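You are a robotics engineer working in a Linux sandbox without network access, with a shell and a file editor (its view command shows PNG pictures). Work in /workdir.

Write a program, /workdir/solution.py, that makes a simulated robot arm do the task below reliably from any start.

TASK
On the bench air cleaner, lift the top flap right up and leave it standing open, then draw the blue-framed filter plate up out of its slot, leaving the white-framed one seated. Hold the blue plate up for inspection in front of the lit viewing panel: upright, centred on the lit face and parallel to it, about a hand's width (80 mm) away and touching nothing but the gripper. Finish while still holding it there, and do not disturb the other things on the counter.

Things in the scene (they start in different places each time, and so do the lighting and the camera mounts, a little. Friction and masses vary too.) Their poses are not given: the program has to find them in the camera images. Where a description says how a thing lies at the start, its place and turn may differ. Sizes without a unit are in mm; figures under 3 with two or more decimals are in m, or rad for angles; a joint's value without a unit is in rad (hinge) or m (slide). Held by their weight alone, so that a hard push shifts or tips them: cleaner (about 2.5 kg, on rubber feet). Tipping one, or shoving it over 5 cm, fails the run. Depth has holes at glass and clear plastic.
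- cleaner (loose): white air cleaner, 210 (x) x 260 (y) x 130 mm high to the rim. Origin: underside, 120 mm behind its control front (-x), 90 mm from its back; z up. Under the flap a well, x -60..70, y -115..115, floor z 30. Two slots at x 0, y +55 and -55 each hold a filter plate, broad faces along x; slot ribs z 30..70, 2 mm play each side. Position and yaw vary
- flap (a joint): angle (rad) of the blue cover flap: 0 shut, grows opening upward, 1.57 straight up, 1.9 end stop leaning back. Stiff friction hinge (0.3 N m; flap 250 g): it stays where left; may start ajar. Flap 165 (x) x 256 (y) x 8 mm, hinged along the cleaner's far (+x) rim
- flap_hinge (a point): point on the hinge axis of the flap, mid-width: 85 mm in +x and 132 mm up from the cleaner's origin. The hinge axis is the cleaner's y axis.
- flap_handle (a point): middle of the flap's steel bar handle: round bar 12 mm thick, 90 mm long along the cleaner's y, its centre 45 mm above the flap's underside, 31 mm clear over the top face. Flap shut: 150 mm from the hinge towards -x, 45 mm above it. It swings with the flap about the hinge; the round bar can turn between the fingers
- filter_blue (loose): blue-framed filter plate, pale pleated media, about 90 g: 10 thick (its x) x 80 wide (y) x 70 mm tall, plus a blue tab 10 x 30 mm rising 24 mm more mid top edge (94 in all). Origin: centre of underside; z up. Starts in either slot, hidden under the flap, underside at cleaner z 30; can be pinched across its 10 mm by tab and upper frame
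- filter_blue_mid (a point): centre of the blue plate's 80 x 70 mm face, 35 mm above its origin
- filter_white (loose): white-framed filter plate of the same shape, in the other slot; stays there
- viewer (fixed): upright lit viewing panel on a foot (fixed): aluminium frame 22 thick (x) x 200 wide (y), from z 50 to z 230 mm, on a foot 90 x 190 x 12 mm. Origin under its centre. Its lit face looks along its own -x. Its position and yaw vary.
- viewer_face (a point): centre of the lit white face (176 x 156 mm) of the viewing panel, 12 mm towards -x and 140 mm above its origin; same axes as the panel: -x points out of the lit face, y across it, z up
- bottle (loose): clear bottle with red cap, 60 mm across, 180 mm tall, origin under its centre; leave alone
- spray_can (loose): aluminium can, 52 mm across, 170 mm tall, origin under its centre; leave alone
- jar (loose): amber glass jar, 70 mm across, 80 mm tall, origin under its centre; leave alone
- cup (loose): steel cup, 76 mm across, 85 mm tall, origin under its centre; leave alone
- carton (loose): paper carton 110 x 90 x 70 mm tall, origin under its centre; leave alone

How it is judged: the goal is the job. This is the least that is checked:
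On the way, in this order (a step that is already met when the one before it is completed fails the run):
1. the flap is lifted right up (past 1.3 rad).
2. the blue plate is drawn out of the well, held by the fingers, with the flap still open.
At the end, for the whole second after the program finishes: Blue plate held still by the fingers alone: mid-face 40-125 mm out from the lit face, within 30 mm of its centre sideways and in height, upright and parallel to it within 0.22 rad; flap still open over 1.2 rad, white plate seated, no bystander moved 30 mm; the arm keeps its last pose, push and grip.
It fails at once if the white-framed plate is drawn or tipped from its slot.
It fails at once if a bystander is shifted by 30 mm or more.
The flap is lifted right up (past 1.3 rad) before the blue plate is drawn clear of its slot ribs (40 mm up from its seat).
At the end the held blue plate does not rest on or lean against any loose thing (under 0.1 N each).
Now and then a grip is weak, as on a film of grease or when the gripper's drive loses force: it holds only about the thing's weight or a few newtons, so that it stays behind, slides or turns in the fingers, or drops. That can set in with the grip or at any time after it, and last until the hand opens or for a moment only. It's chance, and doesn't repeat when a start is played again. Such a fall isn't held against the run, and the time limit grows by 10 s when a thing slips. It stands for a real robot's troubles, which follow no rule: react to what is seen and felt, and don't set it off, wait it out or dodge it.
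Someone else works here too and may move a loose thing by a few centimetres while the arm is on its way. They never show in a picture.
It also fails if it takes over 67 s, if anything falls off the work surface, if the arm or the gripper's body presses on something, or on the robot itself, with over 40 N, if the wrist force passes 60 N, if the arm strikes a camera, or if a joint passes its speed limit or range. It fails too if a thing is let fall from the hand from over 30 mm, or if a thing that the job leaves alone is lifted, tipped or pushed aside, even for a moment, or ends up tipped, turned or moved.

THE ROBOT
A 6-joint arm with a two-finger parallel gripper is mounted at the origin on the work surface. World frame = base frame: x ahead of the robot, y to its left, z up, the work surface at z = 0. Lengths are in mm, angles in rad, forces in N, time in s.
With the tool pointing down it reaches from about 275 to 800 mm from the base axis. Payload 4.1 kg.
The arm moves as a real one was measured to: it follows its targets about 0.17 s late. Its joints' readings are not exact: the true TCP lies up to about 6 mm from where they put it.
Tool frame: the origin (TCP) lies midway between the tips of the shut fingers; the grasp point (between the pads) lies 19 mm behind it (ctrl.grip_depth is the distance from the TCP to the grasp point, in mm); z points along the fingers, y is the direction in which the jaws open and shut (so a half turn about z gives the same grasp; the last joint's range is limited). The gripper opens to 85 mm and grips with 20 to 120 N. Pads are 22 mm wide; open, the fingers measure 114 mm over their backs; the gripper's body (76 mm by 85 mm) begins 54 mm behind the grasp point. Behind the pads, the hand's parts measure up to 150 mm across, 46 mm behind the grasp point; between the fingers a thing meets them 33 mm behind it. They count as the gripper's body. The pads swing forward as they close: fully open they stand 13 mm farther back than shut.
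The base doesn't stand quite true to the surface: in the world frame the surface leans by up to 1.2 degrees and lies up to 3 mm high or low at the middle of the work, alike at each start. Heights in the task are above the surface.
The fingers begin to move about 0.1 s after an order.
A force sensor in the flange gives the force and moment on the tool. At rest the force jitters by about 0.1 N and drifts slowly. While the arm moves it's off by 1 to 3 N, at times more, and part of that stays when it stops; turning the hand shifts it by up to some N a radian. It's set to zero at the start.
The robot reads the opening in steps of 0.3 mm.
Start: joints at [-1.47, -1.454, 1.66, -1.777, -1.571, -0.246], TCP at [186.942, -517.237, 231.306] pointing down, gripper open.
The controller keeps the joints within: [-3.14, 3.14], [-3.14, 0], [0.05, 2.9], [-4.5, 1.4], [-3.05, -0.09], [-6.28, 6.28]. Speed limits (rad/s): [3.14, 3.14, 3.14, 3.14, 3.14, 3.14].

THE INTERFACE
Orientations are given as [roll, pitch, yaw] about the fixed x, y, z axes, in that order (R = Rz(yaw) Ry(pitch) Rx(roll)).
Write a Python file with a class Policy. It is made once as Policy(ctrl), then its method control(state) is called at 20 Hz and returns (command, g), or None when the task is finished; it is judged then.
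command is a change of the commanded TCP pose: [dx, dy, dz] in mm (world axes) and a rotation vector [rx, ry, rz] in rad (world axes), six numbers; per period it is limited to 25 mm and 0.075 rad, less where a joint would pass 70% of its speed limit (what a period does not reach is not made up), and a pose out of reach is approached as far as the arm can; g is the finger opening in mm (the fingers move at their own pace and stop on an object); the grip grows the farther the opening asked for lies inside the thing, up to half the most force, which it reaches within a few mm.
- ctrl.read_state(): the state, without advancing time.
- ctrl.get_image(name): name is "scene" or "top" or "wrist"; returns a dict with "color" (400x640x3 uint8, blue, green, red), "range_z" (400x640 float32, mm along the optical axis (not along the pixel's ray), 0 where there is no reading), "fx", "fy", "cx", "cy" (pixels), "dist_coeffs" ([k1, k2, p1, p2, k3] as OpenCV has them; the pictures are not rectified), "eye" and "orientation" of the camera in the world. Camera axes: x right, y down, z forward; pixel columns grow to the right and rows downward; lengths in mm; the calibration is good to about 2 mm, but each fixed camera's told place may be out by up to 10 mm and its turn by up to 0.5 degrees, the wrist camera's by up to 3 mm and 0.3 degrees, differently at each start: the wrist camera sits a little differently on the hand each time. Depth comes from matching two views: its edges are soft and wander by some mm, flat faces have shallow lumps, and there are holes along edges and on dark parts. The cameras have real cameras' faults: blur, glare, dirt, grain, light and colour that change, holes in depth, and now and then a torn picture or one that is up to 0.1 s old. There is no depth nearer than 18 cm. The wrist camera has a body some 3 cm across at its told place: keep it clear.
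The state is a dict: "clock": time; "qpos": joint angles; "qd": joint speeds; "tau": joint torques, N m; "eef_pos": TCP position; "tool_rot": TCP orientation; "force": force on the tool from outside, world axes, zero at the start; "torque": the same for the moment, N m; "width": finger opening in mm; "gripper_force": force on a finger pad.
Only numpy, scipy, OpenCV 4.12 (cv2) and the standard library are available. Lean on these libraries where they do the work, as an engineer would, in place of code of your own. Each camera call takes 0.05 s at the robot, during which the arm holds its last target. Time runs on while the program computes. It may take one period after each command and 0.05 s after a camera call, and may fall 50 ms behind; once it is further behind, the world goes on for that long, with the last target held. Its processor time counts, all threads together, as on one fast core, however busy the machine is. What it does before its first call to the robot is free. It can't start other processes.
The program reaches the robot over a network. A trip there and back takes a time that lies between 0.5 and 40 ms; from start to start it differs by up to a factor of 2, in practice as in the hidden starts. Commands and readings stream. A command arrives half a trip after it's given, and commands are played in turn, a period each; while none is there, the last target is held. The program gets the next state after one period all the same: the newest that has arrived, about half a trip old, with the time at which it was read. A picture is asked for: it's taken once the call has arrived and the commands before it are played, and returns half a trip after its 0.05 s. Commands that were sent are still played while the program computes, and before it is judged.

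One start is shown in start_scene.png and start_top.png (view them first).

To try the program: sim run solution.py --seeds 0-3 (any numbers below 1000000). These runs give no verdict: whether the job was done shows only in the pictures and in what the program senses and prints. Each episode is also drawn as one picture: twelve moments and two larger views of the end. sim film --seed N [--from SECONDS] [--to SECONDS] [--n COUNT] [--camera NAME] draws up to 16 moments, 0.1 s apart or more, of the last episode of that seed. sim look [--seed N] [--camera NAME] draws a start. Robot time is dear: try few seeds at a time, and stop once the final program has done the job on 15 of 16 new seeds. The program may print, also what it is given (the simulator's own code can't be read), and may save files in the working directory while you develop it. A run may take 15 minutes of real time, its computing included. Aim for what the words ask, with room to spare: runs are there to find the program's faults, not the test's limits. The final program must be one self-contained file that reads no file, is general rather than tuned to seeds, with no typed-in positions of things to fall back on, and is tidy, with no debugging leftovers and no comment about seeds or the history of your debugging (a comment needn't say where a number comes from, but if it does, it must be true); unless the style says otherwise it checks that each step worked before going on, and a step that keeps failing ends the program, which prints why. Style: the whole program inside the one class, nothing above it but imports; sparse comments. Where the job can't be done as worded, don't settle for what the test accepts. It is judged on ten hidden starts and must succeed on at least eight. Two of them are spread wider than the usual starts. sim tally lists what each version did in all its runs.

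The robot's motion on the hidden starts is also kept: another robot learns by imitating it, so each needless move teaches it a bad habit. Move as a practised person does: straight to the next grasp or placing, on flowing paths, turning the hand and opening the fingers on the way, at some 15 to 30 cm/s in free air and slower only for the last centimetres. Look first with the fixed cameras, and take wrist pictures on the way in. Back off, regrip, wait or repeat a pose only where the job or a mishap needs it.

```bash
cd /workdir; ls -la; sim --help; nproc; python3 -c "import numpy,scipy,cv2;print(numpy.__version__,scipy.__version__,cv2.__version__)"
```

View /workdir/start_scene.png

View /workdir/start_top.png

```text
total 632
drwxr-xr-x  3 agent agent   4096 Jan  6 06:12 .
drwxr-xr-x 23 root  root    4096 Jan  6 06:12 ..
drwxr-xr-x  2 agent agent   4096 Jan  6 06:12 pics
-rw-r--r--  1 agent agent 291039 Jan  1  1970 start_scene.png
-rw-r--r--  1 agent agent 339610 Jan  1  1970 start_top.png
usage: sim [-h] {run,look,film,tally} ...

positional arguments:
  {run,look,film,tally}

options:
  -h, --help            show this help message and exit
4
2.3.5 1.16.1 4.12.0
```

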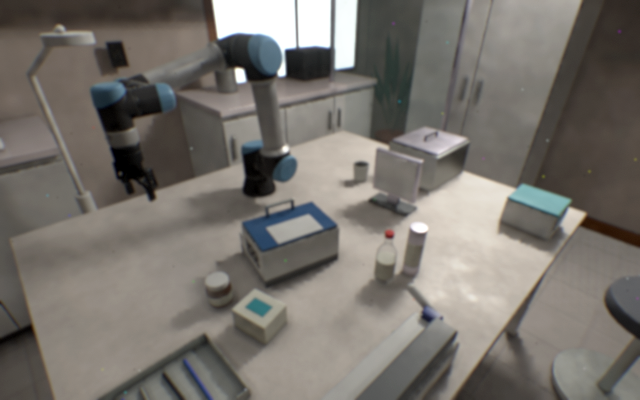

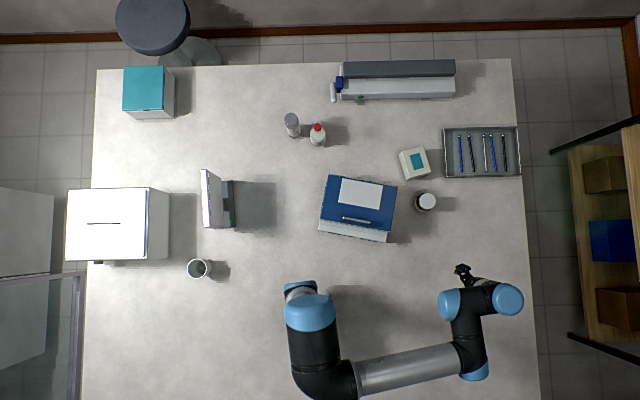

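```bash
cd /workdir; for c in run look film tally; do sim $c --help; done; ls pics; sim tally
```

```text
usage: sim run [-h] [--seeds SEEDS] [--film] program

positional arguments:
  program

options:
  -h, --help     show this help message and exit
  --seeds SEEDS
  --film
usage: sim look [-h] [--seed SEED] [--camera CAMERA]

options:
  -h, --help       show this help message and exit
  --seed SEED
  --camera CAMERA
usage: sim film [-h] [--seed SEED] [--from START] [--to STOP] [--n N]
                [--camera CAMERA]

options:
  -h, --help       show this help message and exit
  --seed SEED
  --from START
  --to STOP
  --n N
  --camera CAMERA
usage: sim tally [-h] [program]

positional arguments:
  program

options:
  -h, --help  show this help message and exit
no runs yet
```

```bash
cd /workdir; mkdir -p data; cat > cap.py <<'E'
import pickle, os, time, numpy as np
class Policy:
    def __init__(s, ctrl):
        s.c=ctrl
    def control(s, st):
        d={'st':st,'gd':s.c.grip_depth}
        for n in ('top','scene','wrist'):
            d[n]=s.c.get_image(n)
        d['top2']=s.c.get_image('top')
        k=len([f for f in os.listdir('/workdir/data') if f.startswith('cap')])
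        pickle.dump(d,open('/workdir/data/cap_%d_%d.pkl'%(time.time()*1000,os.getpid()),'wb'))
        print(st, s.c.grip_depth, [a for a in dir(s.c) if not a.startswith('_')])
        for n in ('top','scene','wrist'):
            print(n,{k:v for k,v in d[n].items() if k not in('color','range_z')})
        return None
E
time sim run cap.py --seeds 0-7; ls data pics
```

```text
seed 0: ran (1.59 s)
  peaks (forces smoothed over 0.04 s; joint_speed as a share of its limit): {'wrist_N': 0.02, 'joint_speed': 0.0}
  printed:
    {'clock': 0.0, 'qpos': array([-1.470096, -1.4535  ,  1.660008, -1.777296, -1.5708  , -0.246108]), 'qd': array([ 6.44081914e-04, -1.35131155e-04, -6.45587841e-04, -4.73325860e-04,
           -1.14914486e-04,  2.38514414e-05]), 'tau': array([ 1.45012841e-01, -2.79273418e+01, -2.26532813e+01, -2.53378388e+00,
            7.52885472e-03,  8.72517685e-03]), 'eef_pos': array([ 186.94353623, -517.23238459,  231.30185795]), 'tool_rot': array([ 3.14159112e+00,  8.97079868e-06, -1.22398800e+00]), 'force': array([0., 0., 0.]), 'torque': array([-7.12216829e-05, -1.00211183e-03,  6.06187869e-04]), 'gripper_force': 0.0, 'width': 85.488} 18.700000000000003 ['MotionError', 'get_image', 'grip_depth', 'read_state']
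    top {'fx': 362.40000000000003, 'fy': 361.93333333333334, 'cx': 322.30833333333334, 'cy': 199.475, 'dist_coeffs': array([-5.412e-02,  6.110e-02, -9.800e-04, -9.000e-05, -2.060e-02]), 'eye': array([ 338.22525063,  -88.30910746, 1435.06856087]), 'orientation': array([-3.01203706e+00,  2.03856897e-03, -1.58096959e+00])}
    scene {'fx': 337.14285714285717, 'fy': 337.14285714285717, 'cx': 324.3571428571429, 'cy': 218.07142857142858, 'dist_coeffs': array([-0.015,  0.   ,  0.   ,  0.   ,  0.   ]), 'eye': array([1163.59591072, -734.29109154,  738.59357617]), 'orientation': array([-2.13842209e+00, -2.58321714e-04,  7.91972000e-01])}
    wrist {'fx': 360.875, 'fy': 360.3916666666667, 'cx': 317.625, 'cy': 200.30833333333334, 'dist_coeffs': array([-0.05217,  0.05894,  0.00016,  0.00083, -0.01939]), 'eye': array([ 215.7856279 , -576.93176836,  372.2269009 ]), 'orientation': array([ 2.88085742e+00,  1.50241080e-03, -2.79489845e+00])}
seed 1: ran (1.61 s)
  peaks (forces smoothed over 0.04 s; joint_speed as a share of its limit): {'wrist_N': 0.02, 'joint_speed': 0.0}
  printed:
    {'clock': 0.0, 'qpos': array([-1.470096, -1.4535  ,  1.659996, -1.777296, -1.5708  , -0.246096]), 'qd': array([ 0.00012132,  0.00023338, -0.00053409, -0.00019017,  0.00133976,
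            0.00068345]), 'tau': array([ 1.49736435e-01, -2.79559053e+01, -2.26425004e+01, -2.53054902e+00,
            3.15992412e-02,  2.02966916e-02]), 'eef_pos': array([ 186.94396301, -517.23660838,  231.307662  ]), 'tool_rot': array([ 3.14158820e+00, -2.66767054e-06, -1.22400000e+00]), 'force': array([0., 0., 0.]), 'torque': array([0.01161505, 0.00774292, 0.00437668]), 'gripper_force': 0.0, 'width': 85.488} 18.700000000000003 ['MotionError', 'get_image', 'grip_depth', 'read_state']
    top {'fx': 362.40000000000003, 'fy': 361.93333333333334, 'cx': 322.30833333333334, 'cy': 199.475, 'dist_coeffs': array([-5.412e-02,  6.110e-02, -9.800e-04, -9.000e-05, -2.060e-02]), 'eye': array([ 315.90029168,  -76.28392568, 1453.14996892]), 'orientation': array([-3.00408756,  0.00990009, -1.59070828])}
    scene {'fx': 337.14285714285717, 'fy': 337.14285714285717, 'cx': 324.3571428571429, 'cy': 218.07142857142858, 'dist_coeffs': array([-0.015,  0.   ,  0.   ,  0.   ,  0.   ]), 'eye': array([1167.81863431, -754.40182096,  696.29269075]), 'orientation': array([-2.10524261, -0.00710313,  0.77781875])}
    wrist {'fx': 360.875, 'fy': 360.3916666666667, 'cx': 317.625, 'cy': 200.30833333333334, 'dist_coeffs': array([-0.05217,  0.05894,  0.00016,  0.00083, -0.01939]), 'eye': array([ 215.79050553, -576.93053452,  372.22574658]), 'orientation': array([ 2.88085746e+00,  1.50226094e-03, -2.79489846e+00])}
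seed 2: ran (1.62 s)
  peaks (forces smoothed over 0.04 s; joint_speed as a share of its limit): {'wrist_N': 0.02, 'joint_speed': 0.0}
  printed:
    {'clock': 0.0, 'qpos': array([-1.470096, -1.4535  ,  1.659996, -1.777296, -1.5708  , -0.246096]), 'qd': array([ 2.70532288e-05, -2.38601136e-04,  5.92164032e-04,  1.14043962e-04,
            9.73466463e-04, -5.32004060e-04]), 'tau': array([ 1.45091092e-01, -2.79751060e+01, -2.26541325e+01, -2.53421811e+00,
            9.50535636e-03, -1.56784118e-02]), 'eef_pos': array([ 186.94396301, -517.23660838,  231.307662  ]), 'tool_rot': array([ 3.14158820e+00, -2.66767054e-06, -1.22400000e+00]), 'force': array([0., 0., 0.]), 'torque': array([-0.0001783 ,  0.00168741,  0.00127247]), 'gripper_force': 0.0, 'width': 85.488} 18.700000000000003 ['MotionError', 'get_image', 'grip_depth', 'read_state']
    top {'fx': 362.40000000000003, 'fy': 361.93333333333334, 'cx': 322.30833333333334, 'cy': 199.475, 'dist_coeffs': array([-5.412e-02,  6.110e-02, -9.800e-04, -9.000e-05, -2.060e-02]), 'eye': array([ 330.90574145,  -61.27260839, 1462.86955059]), 'orientation': array([-3.00596763, -0.01943406, -1.55679859])}
    scene {'fx': 337.14285714285717, 'fy': 337.14285714285717, 'cx': 324.3571428571429, 'cy': 218.07142857142858, 'dist_coeffs': array([-0.015,  0.   ,  0.   ,  0.   ,  0.   ]), 'eye': array([1181.49239817, -724.85311153,  720.29892176]), 'orientation': array([-2.13721982,  0.0210342 ,  0.79910447])}
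    wrist {'fx': 360.875, 'fy': 360.3916666666667, 'cx': 317.625, 'cy': 200.30833333333334, 'dist_coeffs': array([-0.05217,  0.05894,  0.00016,  0.00083, -0.01939]), 'eye': array([ 215.79758905, -576.92723628,  372.22343442]), 'orientation': array([ 2.88085753e+00,  1.50231188e-03, -2.79489842e+00])}
seed 3: ran (1.66 s)
  peaks (forces smoothed over 0.04 s; joint_speed as a share of its limit): {'wrist_N': 0.02, 'joint_speed': 0.0}
  printed:
    {'clock': 0.0, 'qpos': array([-1.470096, -1.4535  ,  1.659996, -1.777296, -1.5708  , -0.246096]), 'qd': array([-9.74405989e-05,  4.77822612e-04,  1.94171722e-04,  2.64524029e-04,
            3.66073470e-04, -3.54479943e-04]), 'tau': array([ 1.26859939e-01, -2.80073652e+01, -2.26590398e+01, -2.50978039e+00,
            1.97842425e-02, -3.11152561e-03]), 'eef_pos': array([ 186.94396301, -517.23660838,  231.307662  ]), 'tool_rot': array([ 3.14158820e+00, -2.66767054e-06, -1.22400000e+00]), 'force': array([0., 0., 0.]), 'torque': array([-0.00914388,  0.00143218,  0.00697061]), 'gripper_force': 0.0, 'width': 85.488} 18.700000000000003 ['MotionError', 'get_image', 'grip_depth', 'read_state']
    top {'fx': 362.40000000000003, 'fy': 361.93333333333334, 'cx': 322.30833333333334, 'cy': 199.475, 'dist_coeffs': array([-5.412e-02,  6.110e-02, -9.800e-04, -9.000e-05, -2.060e-02]), 'eye': array([ 343.46998797,  -77.8218278 , 1462.79376139]), 'orientation': array([-3.03431746,  0.00694928, -1.5473952 ])}
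    scene {'fx': 337.14285714285717, 'fy': 337.14285714285717, 'cx': 324.3571428571429, 'cy': 218.07142857142858, 'dist_coeffs': array([-0.015,  0.   ,  0.   ,  0.   ,  0.   ]), 'eye': array([1182.02873716, -739.39537928,  721.81325686]), 'orientation': array([-2.14022565,  0.00806258,  0.79941582])}
    wrist {'fx': 360.875, 'fy': 360.3916666666667, 'cx': 317.625, 'cy': 200.30833333333334, 'dist_coeffs': array([-0.05217,  0.05894,  0.00016,  0.00083, -0.01939]), 'eye': array([ 215.78962124, -576.93171098,  372.22632974]), 'orientation': array([ 2.88085754e+00,  1.50232899e-03, -2.79489843e+00])}
seed 4: ran (1.6 s)
  peaks (forces smoothed over 0.04 s; joint_speed as a share of its limit): {'wrist_N': 0.02, 'joint_speed': 0.0}
  printed:
    {'clock': 0.0, 'qpos': array([-1.470096, -1.4535  ,  1.659996, -1.777296, -1.5708  , -0.246096]), 'qd': array([ 0.00018344,  0.00027913, -0.00010358, -0.00049614,  0.0001665 ,
            0.00020367]), 'tau': array([ 1.41292319e-01, -2.79920069e+01, -2.26591374e+01, -2.52558004e+00,
           -9.97492693e-03, -1.19076278e-02]), 'eef_pos': array([ 186.94396301, -517.23660838,  231.307662  ]), 'tool_rot': array([ 3.14158820e+00, -2.66767054e-06, -1.22400000e+00]), 'force': array([0., 0., 0.]), 'torque': array([ 0.00162205, -0.00303378,  0.0141966 ]), 'gripper_force': 0.0, 'width': 85.488} 18.700000000000003 ['MotionError', 'get_image', 'grip_depth', 'read_state']
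    top {'fx': 362.40000000000003, 'fy': 361.93333333333334, 'cx': 322.30833333333334, 'cy': 199.475, 'dist_coeffs': array([-5.412e-02,  6.110e-02, -9.800e-04, -9.000e-05, -2.060e-02]), 'eye': array([ 317.78813532,  -89.97271316, 1454.73354335]), 'orientation': array([-3.00208851,  0.01587015, -1.56161548])}
    scene {'fx': 337.14285714285717, 'fy': 337.14285714285717, 'cx': 324.3571428571429, 'cy': 218.07142857142858, 'dist_coeffs': array([-0.015,  0.   ,  0.   ,  0.   ,  0.   ]), 'eye': array([1179.19484334, -715.53482847,  724.97434649]), 'orientation': array([-2.11491393,  0.01429825,  0.80834976])}
    wrist {'fx': 360.875, 'fy': 360.3916666666667, 'cx': 317.625, 'cy': 200.30833333333334, 'dist_coeffs': array([-0.05217,  0.05894,  0.00016,  0.00083, -0.01939]), 'eye': array([ 215.79001428, -576.93043233,  372.22578374]), 'orientation': array([ 2.88085746e+00,  1.50226094e-03, -2.79489846e+00])}
seed 5: ran (1.65 s)
  peaks (forces smoothed over 0.04 s; joint_speed as a share of its limit): {'wrist_N': 0.02, 'joint_speed': 0.0}
  printed:
    {'clock': 0.0, 'qpos': array([-1.470096, -1.4535  ,  1.659996, -1.777308, -1.5708  , -0.246108]), 'qd': array([ 4.71476122e-04,  8.97932972e-04, -2.57104830e-04, -8.33418759e-04,
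            7.48396740e-04,  1.19656326e-05]), 'tau': array([ 1.43446913e-01, -2.80319295e+01, -2.26809549e+01, -2.51554034e+00,
           -1.58212142e-02,  1.01532673e-02]), 'eef_pos': array([ 186.94429283, -517.23987255,  231.30886203]), 'tool_rot': array([ 3.14158527e+00, -1.43060328e-05, -1.22398800e+00]), 'force': array([0., 0., 0.]), 'torque': array([-0.01366268, -0.00480531, -0.00116562]), 'gripper_force': 0.0, 'width': 85.488} 18.700000000000003 ['MotionError', 'get_image', 'grip_depth', 'read_state']
    top {'fx': 362.40000000000003, 'fy': 361.93333333333334, 'cx': 322.30833333333334, 'cy': 199.475, 'dist_coeffs': array([-5.412e-02,  6.110e-02, -9.800e-04, -9.000e-05, -2.060e-02]), 'eye': array([ 327.86254275,  -65.71592561, 1443.58681517]), 'orientation': array([-3.0147821 , -0.01143128, -1.58951877])}
    scene {'fx': 337.14285714285717, 'fy': 337.14285714285717, 'cx': 324.3571428571429, 'cy': 218.07142857142858, 'dist_coeffs': array([-0.015,  0.   ,  0.   ,  0.   ,  0.   ]), 'eye': array([1171.72349611, -743.91695367,  722.71401873]), 'orientation': array([-2.12597837, -0.01235719,  0.79169341])}
    wrist {'fx': 360.875, 'fy': 360.3916666666667, 'cx': 317.625, 'cy': 200.30833333333334, 'dist_coeffs': array([-0.05217,  0.05894,  0.00016,  0.00083, -0.01939]), 'eye': array([ 215.79459078, -576.9283357 ,  372.22426079]), 'orientation': array([ 2.88085753e+00,  1.50248453e-03, -2.79489848e+00])}
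seed 6: ran (1.64 s)
  peaks (forces smoothed over 0.04 s; joint_speed as a share of its limit): {'wrist_N': 0.02, 'joint_speed': 0.0}
  printed:
    {'clock': 0.0, 'qpos': array([-1.470096, -1.4535  ,  1.659996, -1.777296, -1.5708  , -0.246096]), 'qd': array([-0.0001426 ,  0.00075188,  0.00016713, -0.00055583,  0.00027323,
            0.00026007]), 'tau': array([ 1.34518936e-01, -2.79943059e+01, -2.26555737e+01, -2.50516718e+00,
            3.03519268e-02,  9.75242044e-03]), 'eef_pos': array([ 186.94396301, -517.23660838,  231.307662  ]), 'tool_rot': array([ 3.14158820e+00, -2.66767054e-06, -1.22400000e+00]), 'force': array([0., 0., 0.]), 'torque': array([ 0.00168989, -0.00914328,  0.00630463]), 'gripper_force': 0.0, 'width': 85.488} 18.700000000000003 ['MotionError', 'get_image', 'grip_depth', 'read_state']
    top {'fx': 362.40000000000003, 'fy': 361.93333333333334, 'cx': 322.30833333333334, 'cy': 199.475, 'dist_coeffs': array([-5.412e-02,  6.110e-02, -9.800e-04, -9.000e-05, -2.060e-02]), 'eye': array([ 353.29704675,  -90.73160734, 1448.59612451]), 'orientation': array([-3.02431521e+00, -2.18782082e-03, -1.55653310e+00])}
    scene {'fx': 337.14285714285717, 'fy': 337.14285714285717, 'cx': 324.3571428571429, 'cy': 218.07142857142858, 'dist_coeffs': array([-0.015,  0.   ,  0.   ,  0.   ,  0.   ]), 'eye': array([1166.14258258, -736.6953259 ,  730.54016546]), 'orientation': array([-2.13068773, -0.0026923 ,  0.78746842])}
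    wrist {'fx': 360.875, 'fy': 360.3916666666667, 'cx': 317.625, 'cy': 200.30833333333334, 'dist_coeffs': array([-0.05217,  0.05894,  0.00016,  0.00083, -0.01939]), 'eye': array([ 215.79006906, -576.93132046,  372.22609318]), 'orientation': array([ 2.88085749e+00,  1.50220312e-03, -2.79489847e+00])}
seed 7: ran (1.65 s)
  peaks (forces smoothed over 0.04 s; joint_speed as a share of its limit): {'wrist_N': 0.02, 'joint_speed': 0.0}
  printed:
    {'clock': 0.0, 'qpos': array([-1.470096, -1.4535  ,  1.659996, -1.777308, -1.5708  , -0.246108]), 'qd': array([-3.53859943e-05,  1.28673938e-04,  1.51384540e-04, -9.06256641e-05,
            1.14224025e-03, -4.13118137e-04]), 'tau': array([ 1.40726715e-01, -2.79697471e+01, -2.26732290e+01, -2.48439382e+00,
           -7.18519469e-03, -3.02803554e-02]), 'eef_pos': array([ 186.94429283, -517.23987255,  231.30886203]), 'tool_rot': array([ 3.14158527e+00, -1.43060328e-05, -1.22398800e+00]), 'force': array([0., 0., 0.]), 'torque': array([ 0.01077467, -0.00375559, -0.00994829]), 'gripper_force': 0.0, 'width': 85.488} 18.700000000000003 ['MotionError', 'get_image', 'grip_depth', 'read_state']
    top {'fx': 362.40000000000003, 'fy': 361.93333333333334, 'cx': 322.30833333333334, 'cy': 199.475, 'dist_coeffs': array([-5.412e-02,  6.110e-02, -9.800e-04, -9.000e-05, -2.060e-02]), 'eye': array([ 311.58438458,  -87.77734996, 1438.19555584]), 'orientation': array([-2.99632088,  0.01365423, -1.53940473])}
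    scene {'fx': 337.14285714285717, 'fy': 337.14285714285717, 'cx': 324.3571428571429, 'cy': 218.07142857142858, 'dist_coeffs': array([-0.015,  0.   ,  0.   ,  0.   ,  0.   ]), 'eye': array([1156.47833586, -748.03732961,  697.04732327]), 'orientation': array([-2.11581611,  0.02865906,  0.76067247])}
    wrist {'fx': 360.875, 'fy': 360.3916666666667, 'cx': 317.625, 'cy': 200.30833333333334, 'dist_coeffs': array([-0.05217,  0.05894,  0.00016,  0.00083, -0.01939]), 'eye': array([ 215.79392227, -576.93166715,  372.22563304]), 'orientation': array([ 2.88085749e+00,  1.50220312e-03, -2.79489847e+00])}
8 run
data:
cap_1799215974544_893.pkl
cap_1799215974577_895.pkl
cap_1799215974651_892.pkl
cap_1799215974728_894.pkl
cap_1799215982332_1692.pkl
cap_1799215982557_1694.pkl
cap_1799215982820_1698.pkl
cap_1799215983107_1701.pkl

pics:

real	0m16.665s
user	0m0.023s
sys	0m0.011s
```

```bash
cd /workdir; cat > v.py <<'E'
import pickle,glob,cv2,numpy as np
D=[pickle.load(open(f,'rb')) for f in sorted(glob.glob('data/cap*'))]
def mos(ims,c): 
    while len(ims)%c: ims.append(ims[0]*0)
    return np.vstack([np.hstack(ims[i:i+c]) for i in range(0,len(ims),c)])
cv2.imwrite('pics/tops.png',mos([d['top']['color'] for d in D]+[D[0]['wrist']['color']],3))
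cv2.imwrite('pics/scenes.png',mos([d['scene']['color'] for d in D],3))
from scipy.spatial.transform import Rotation as R
def cloud(im):
    K=np.array([[im['fx'],0,im['cx']],[0,im['fy'],im['cy']],[0,0,1]])
    uv=np.stack(np.meshgrid(np.arange(640.),np.arange(400.)),-1).reshape(-1,1,2)
    r=cv2.undistortPoints(uv,K,im['dist_coeffs']).reshape(400,640,2)
    p=np.dstack([r,np.ones((400,640))])*im['range_z'][...,None]
    return p@R.from_euler('xyz',im['orientation']).as_matrix().T+im['eye']
def hm(im):
    z=cloud(im)[...,2]; c=cv2.applyColorMap(np.clip((z+20)/280*255,0,255).astype('u1'),cv2.COLORMAP_TURBO); c[im['range_z']==0]=0; return c
cv2.imwrite('pics/depth.png',mos([hm(d[n]) for d in D[:3] for n in('top','scene')],2))
print([d['top']['eye'].round() for d in D])
E
python3 v.py
```

View /workdir/pics/tops.png

View /workdir/pics/scenes.png

View /workdir/pics/depth.png

```text
[array([ 343.,  -78., 1463.]), array([ 331.,  -61., 1463.]), array([ 316.,  -76., 1453.]), array([ 338.,  -88., 1435.]), array([ 318.,  -90., 1455.]), array([ 328.,  -66., 1444.]), array([ 353.,  -91., 1449.]), array([ 312.,  -88., 1438.])]
```

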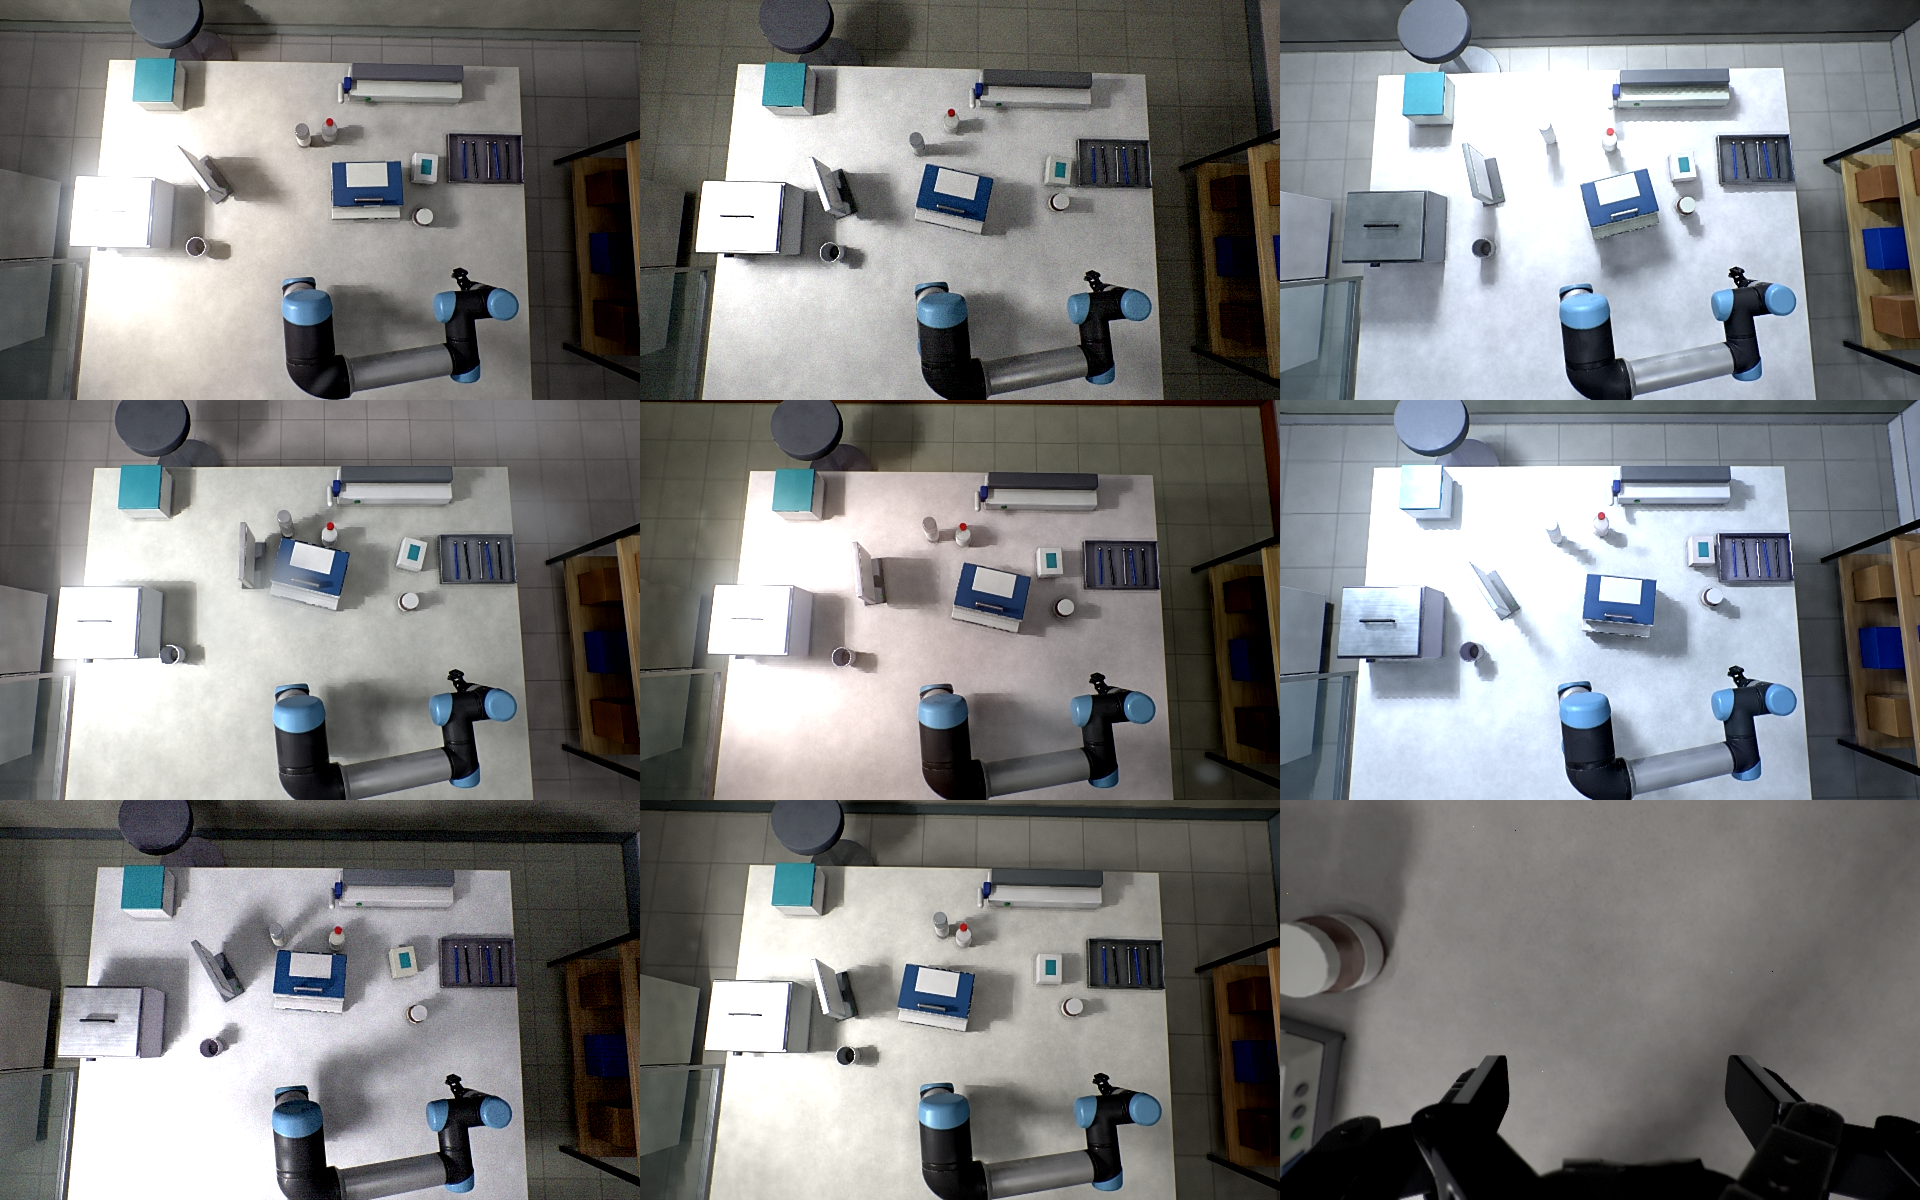

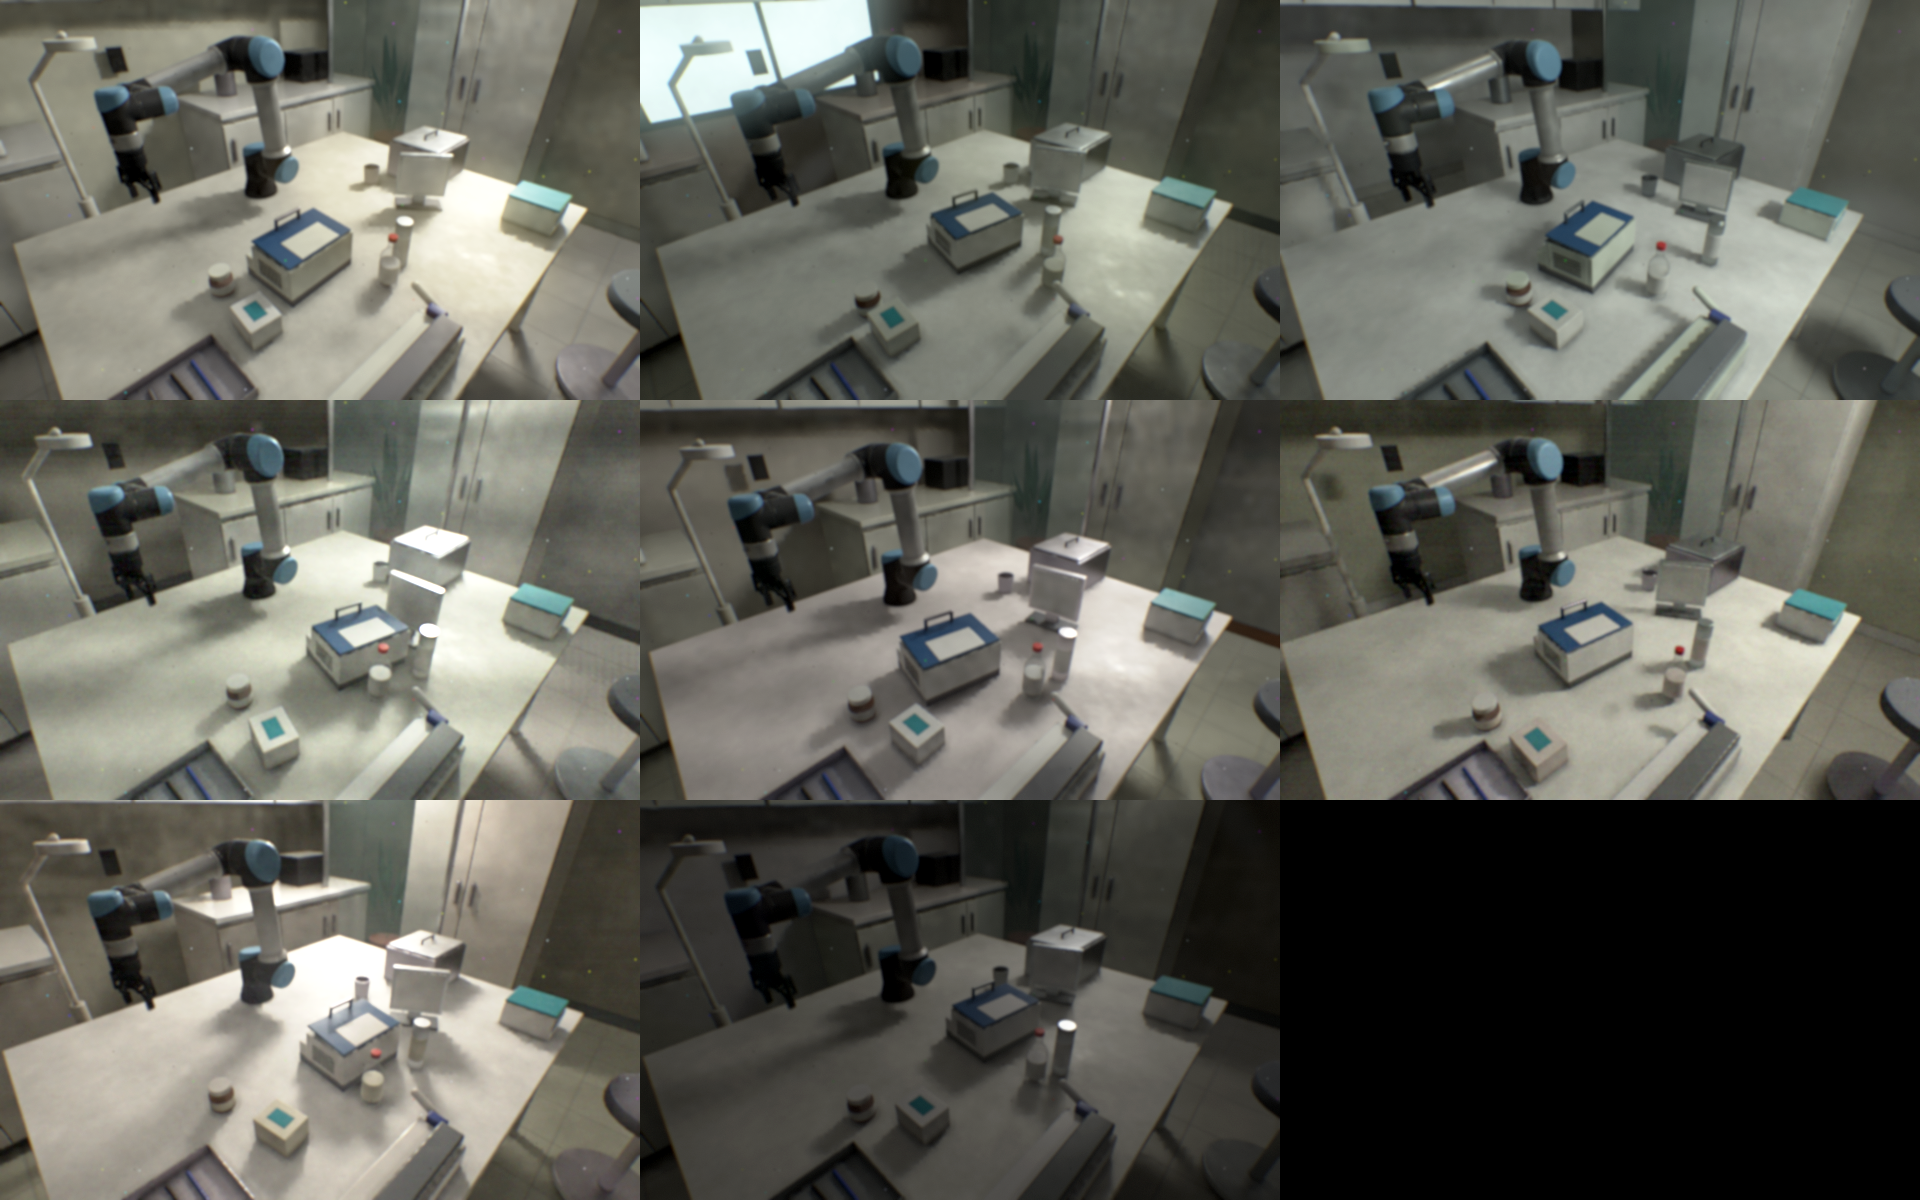

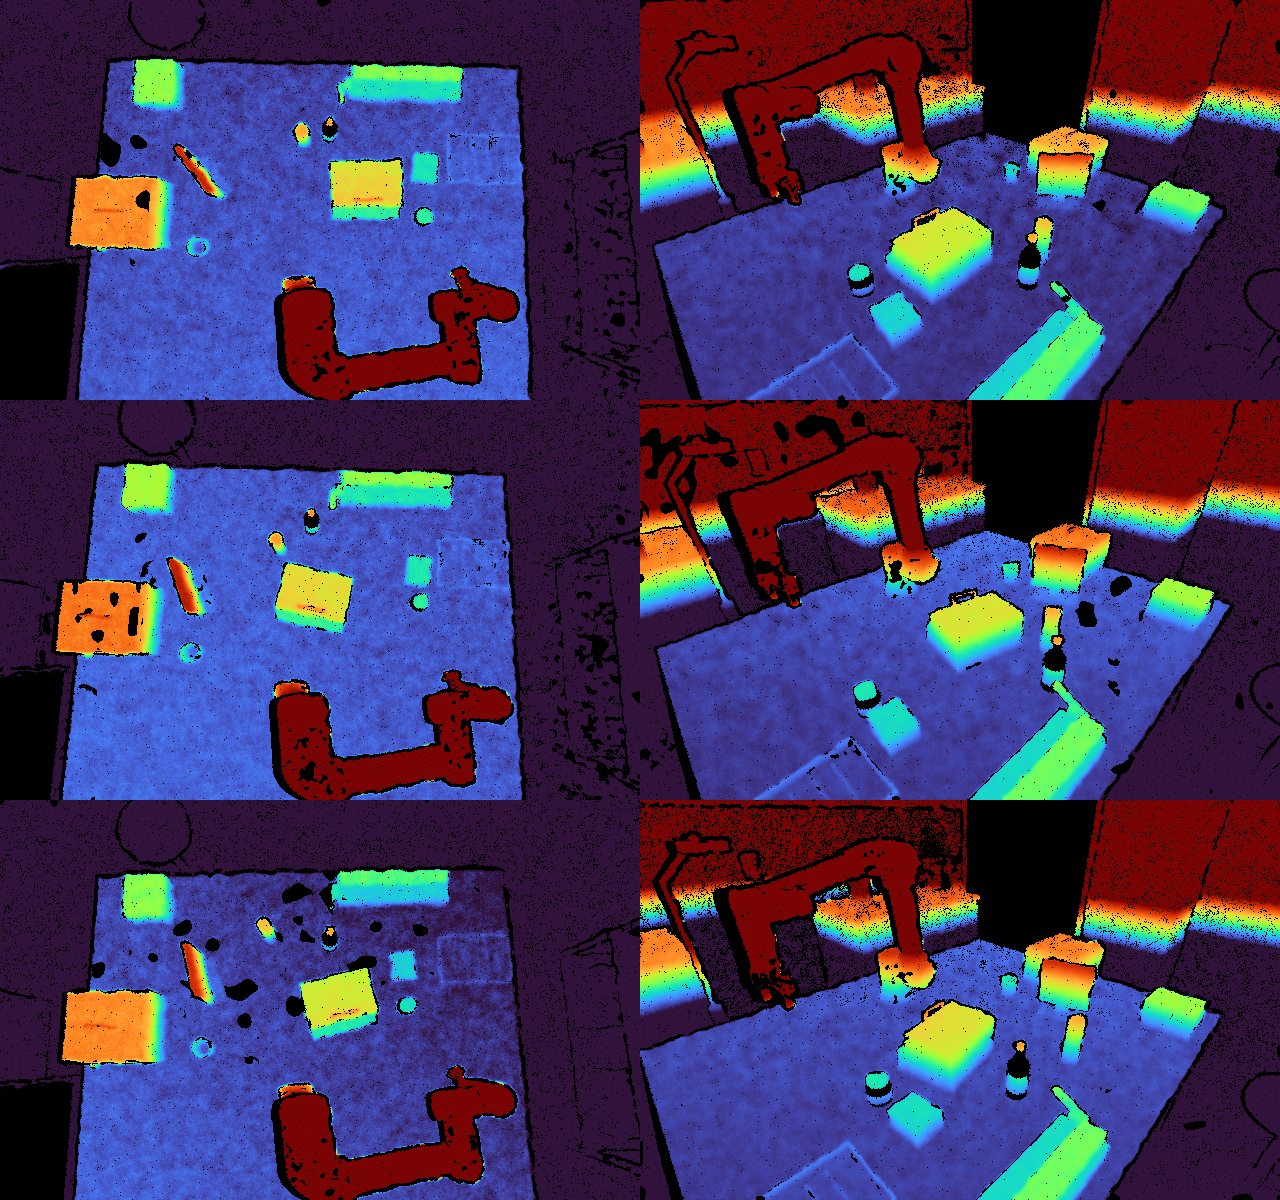

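```bash
cd /workdir; cat > lib.py <<'E'
import pickle,glob,cv2,numpy as np
from scipy.spatial.transform import Rotation as R
def mos(ims,c): 
    ims=list(ims)
    while len(ims)%c: ims.append(ims[0]*0)
    return np.vstack([np.hstack(ims[i:i+c]) for i in range(0,len(ims),c)])
def cloud(im):
    K=np.array([[im['fx'],0,im['cx']],[0,im['fy'],im['cy']],[0,0,1]])
    uv=np.stack(np.meshgrid(np.arange(640.),np.arange(400.)),-1).reshape(-1,1,2)
    r=cv2.undistortPoints(uv,K,im['dist_coeffs']).reshape(400,640,2)
    p=np.dstack([r,np.ones((400,640))])*im['range_z'][...,None]
    return p@R.from_euler('xyz',im['orientation']).as_matrix().T+im['eye']
def hm(im):
    z=cloud(im)[...,2]; c=cv2.applyColorMap(np.clip((z+20)/280*255,0,255).astype('u1'),cv2.COLORMAP_TURBO); c[im['range_z']==0]=0; return c
E
cat > v.py <<'E'
from lib import *
D=[pickle.load(open(f,'rb')) for f in sorted(glob.glob('data/cap*'))]
out=[]
for d in D:
    img=np.zeros((600,900,3),'u1')
    for n,col in(('scene',(0,255,0)),('top',(255,0,255))):
        P=cloud(d[n])[d[n]['range_z']>0]
        t=P[(abs(P[:,2])<35)&(P[:,0]>150)&(P[:,0]<800)&(abs(P[:,1])<500)]
        for th in(30,12,6,6):
            A=np.c_[t[:,:2],np.ones(len(t))];w=np.linalg.lstsq(A,t[:,2],rcond=None)[0];r=t[:,2]-A@w;t=t[abs(r)<th]
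        print(n,w.round(4),'z@450',round(w@[450,0,1],1),'sd',r.std().round(1),end='  ')
        h=P[:,2]-P[:,:2]@w[:2]-w[2]
        Q=P[(h>60)&(h<250)]
        u=(550-Q[:,1]).astype(int);v=(800-Q[:,0]).astype(int);m=(u>=0)&(u<899)&(v>=0)&(v<599)
        for a in(0,1):
          for b in (0,1): img[v[m]+a,u[m]+b]|=np.array(col,'u1')
    print()
    out.append(cv2.resize(img,(630,420),interpolation=cv2.INTER_AREA))
cv2.imwrite('pics/a.png',mos(out,3))
cv2.imwrite('pics/b.png',mos([cv2.resize(D[i]['top']['color'][100:260,170:430],None,fx=3.5,fy=3.5,interpolation=cv2.INTER_CUBIC) for i in(3,2,6,5)],2))
E
python3 v.py
```

View /workdir/pics/a.png

View /workdir/pics/b.png

```text
scene [-5.5000e-03  7.0000e-04 -2.8683e+00] z@450 -5.4 sd 2.5  top [-8.3000e-03 -1.5000e-03  8.8814e+00] z@450 5.1 sd 3.1  
scene [-0.0071  0.0127  6.9522] z@450 3.7 sd 2.5  top [-3.10000e-03  5.60000e-03  1.05142e+01] z@450 9.1 sd 3.1  
scene [-4.9000e-03  9.2000e-03  5.3823e+00] z@450 3.2 sd 2.5  top [-0.0092  0.0112  1.109 ] z@450 -3.0 sd 3.1  
scene [-1.30000e-02  1.04000e-02  2.07415e+01] z@450 14.9 sd 2.4  top [-8.40000e-03  5.30000e-03  1.87457e+01] z@450 15.0 sd 3.1  
scene [-1.02000e-02  5.20000e-03  1.89975e+01] z@450 14.4 sd 2.5  top [-0.008   0.0042 -1.2695] z@450 -4.9 sd 3.1  
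scene [-1.1300e-02  2.0000e-04  9.3187e+00] z@450 4.3 sd 2.5  top [-7.6000e-03  2.9000e-03  7.1304e+00] z@450 3.7 sd 3.1  
scene [-2.8000e-03  4.7000e-03  7.0714e+00] z@450 5.8 sd 2.5  top [-3.8000e-03 -3.6000e-03  8.3175e+00] z@450 6.6 sd 3.1  
scene [-1.31000e-02  5.80000e-03  1.55471e+01] z@450 9.6 sd 2.4  top [-1.7000e-03  3.2000e-03  4.9873e+00] z@450 4.2 sd 3.1
```

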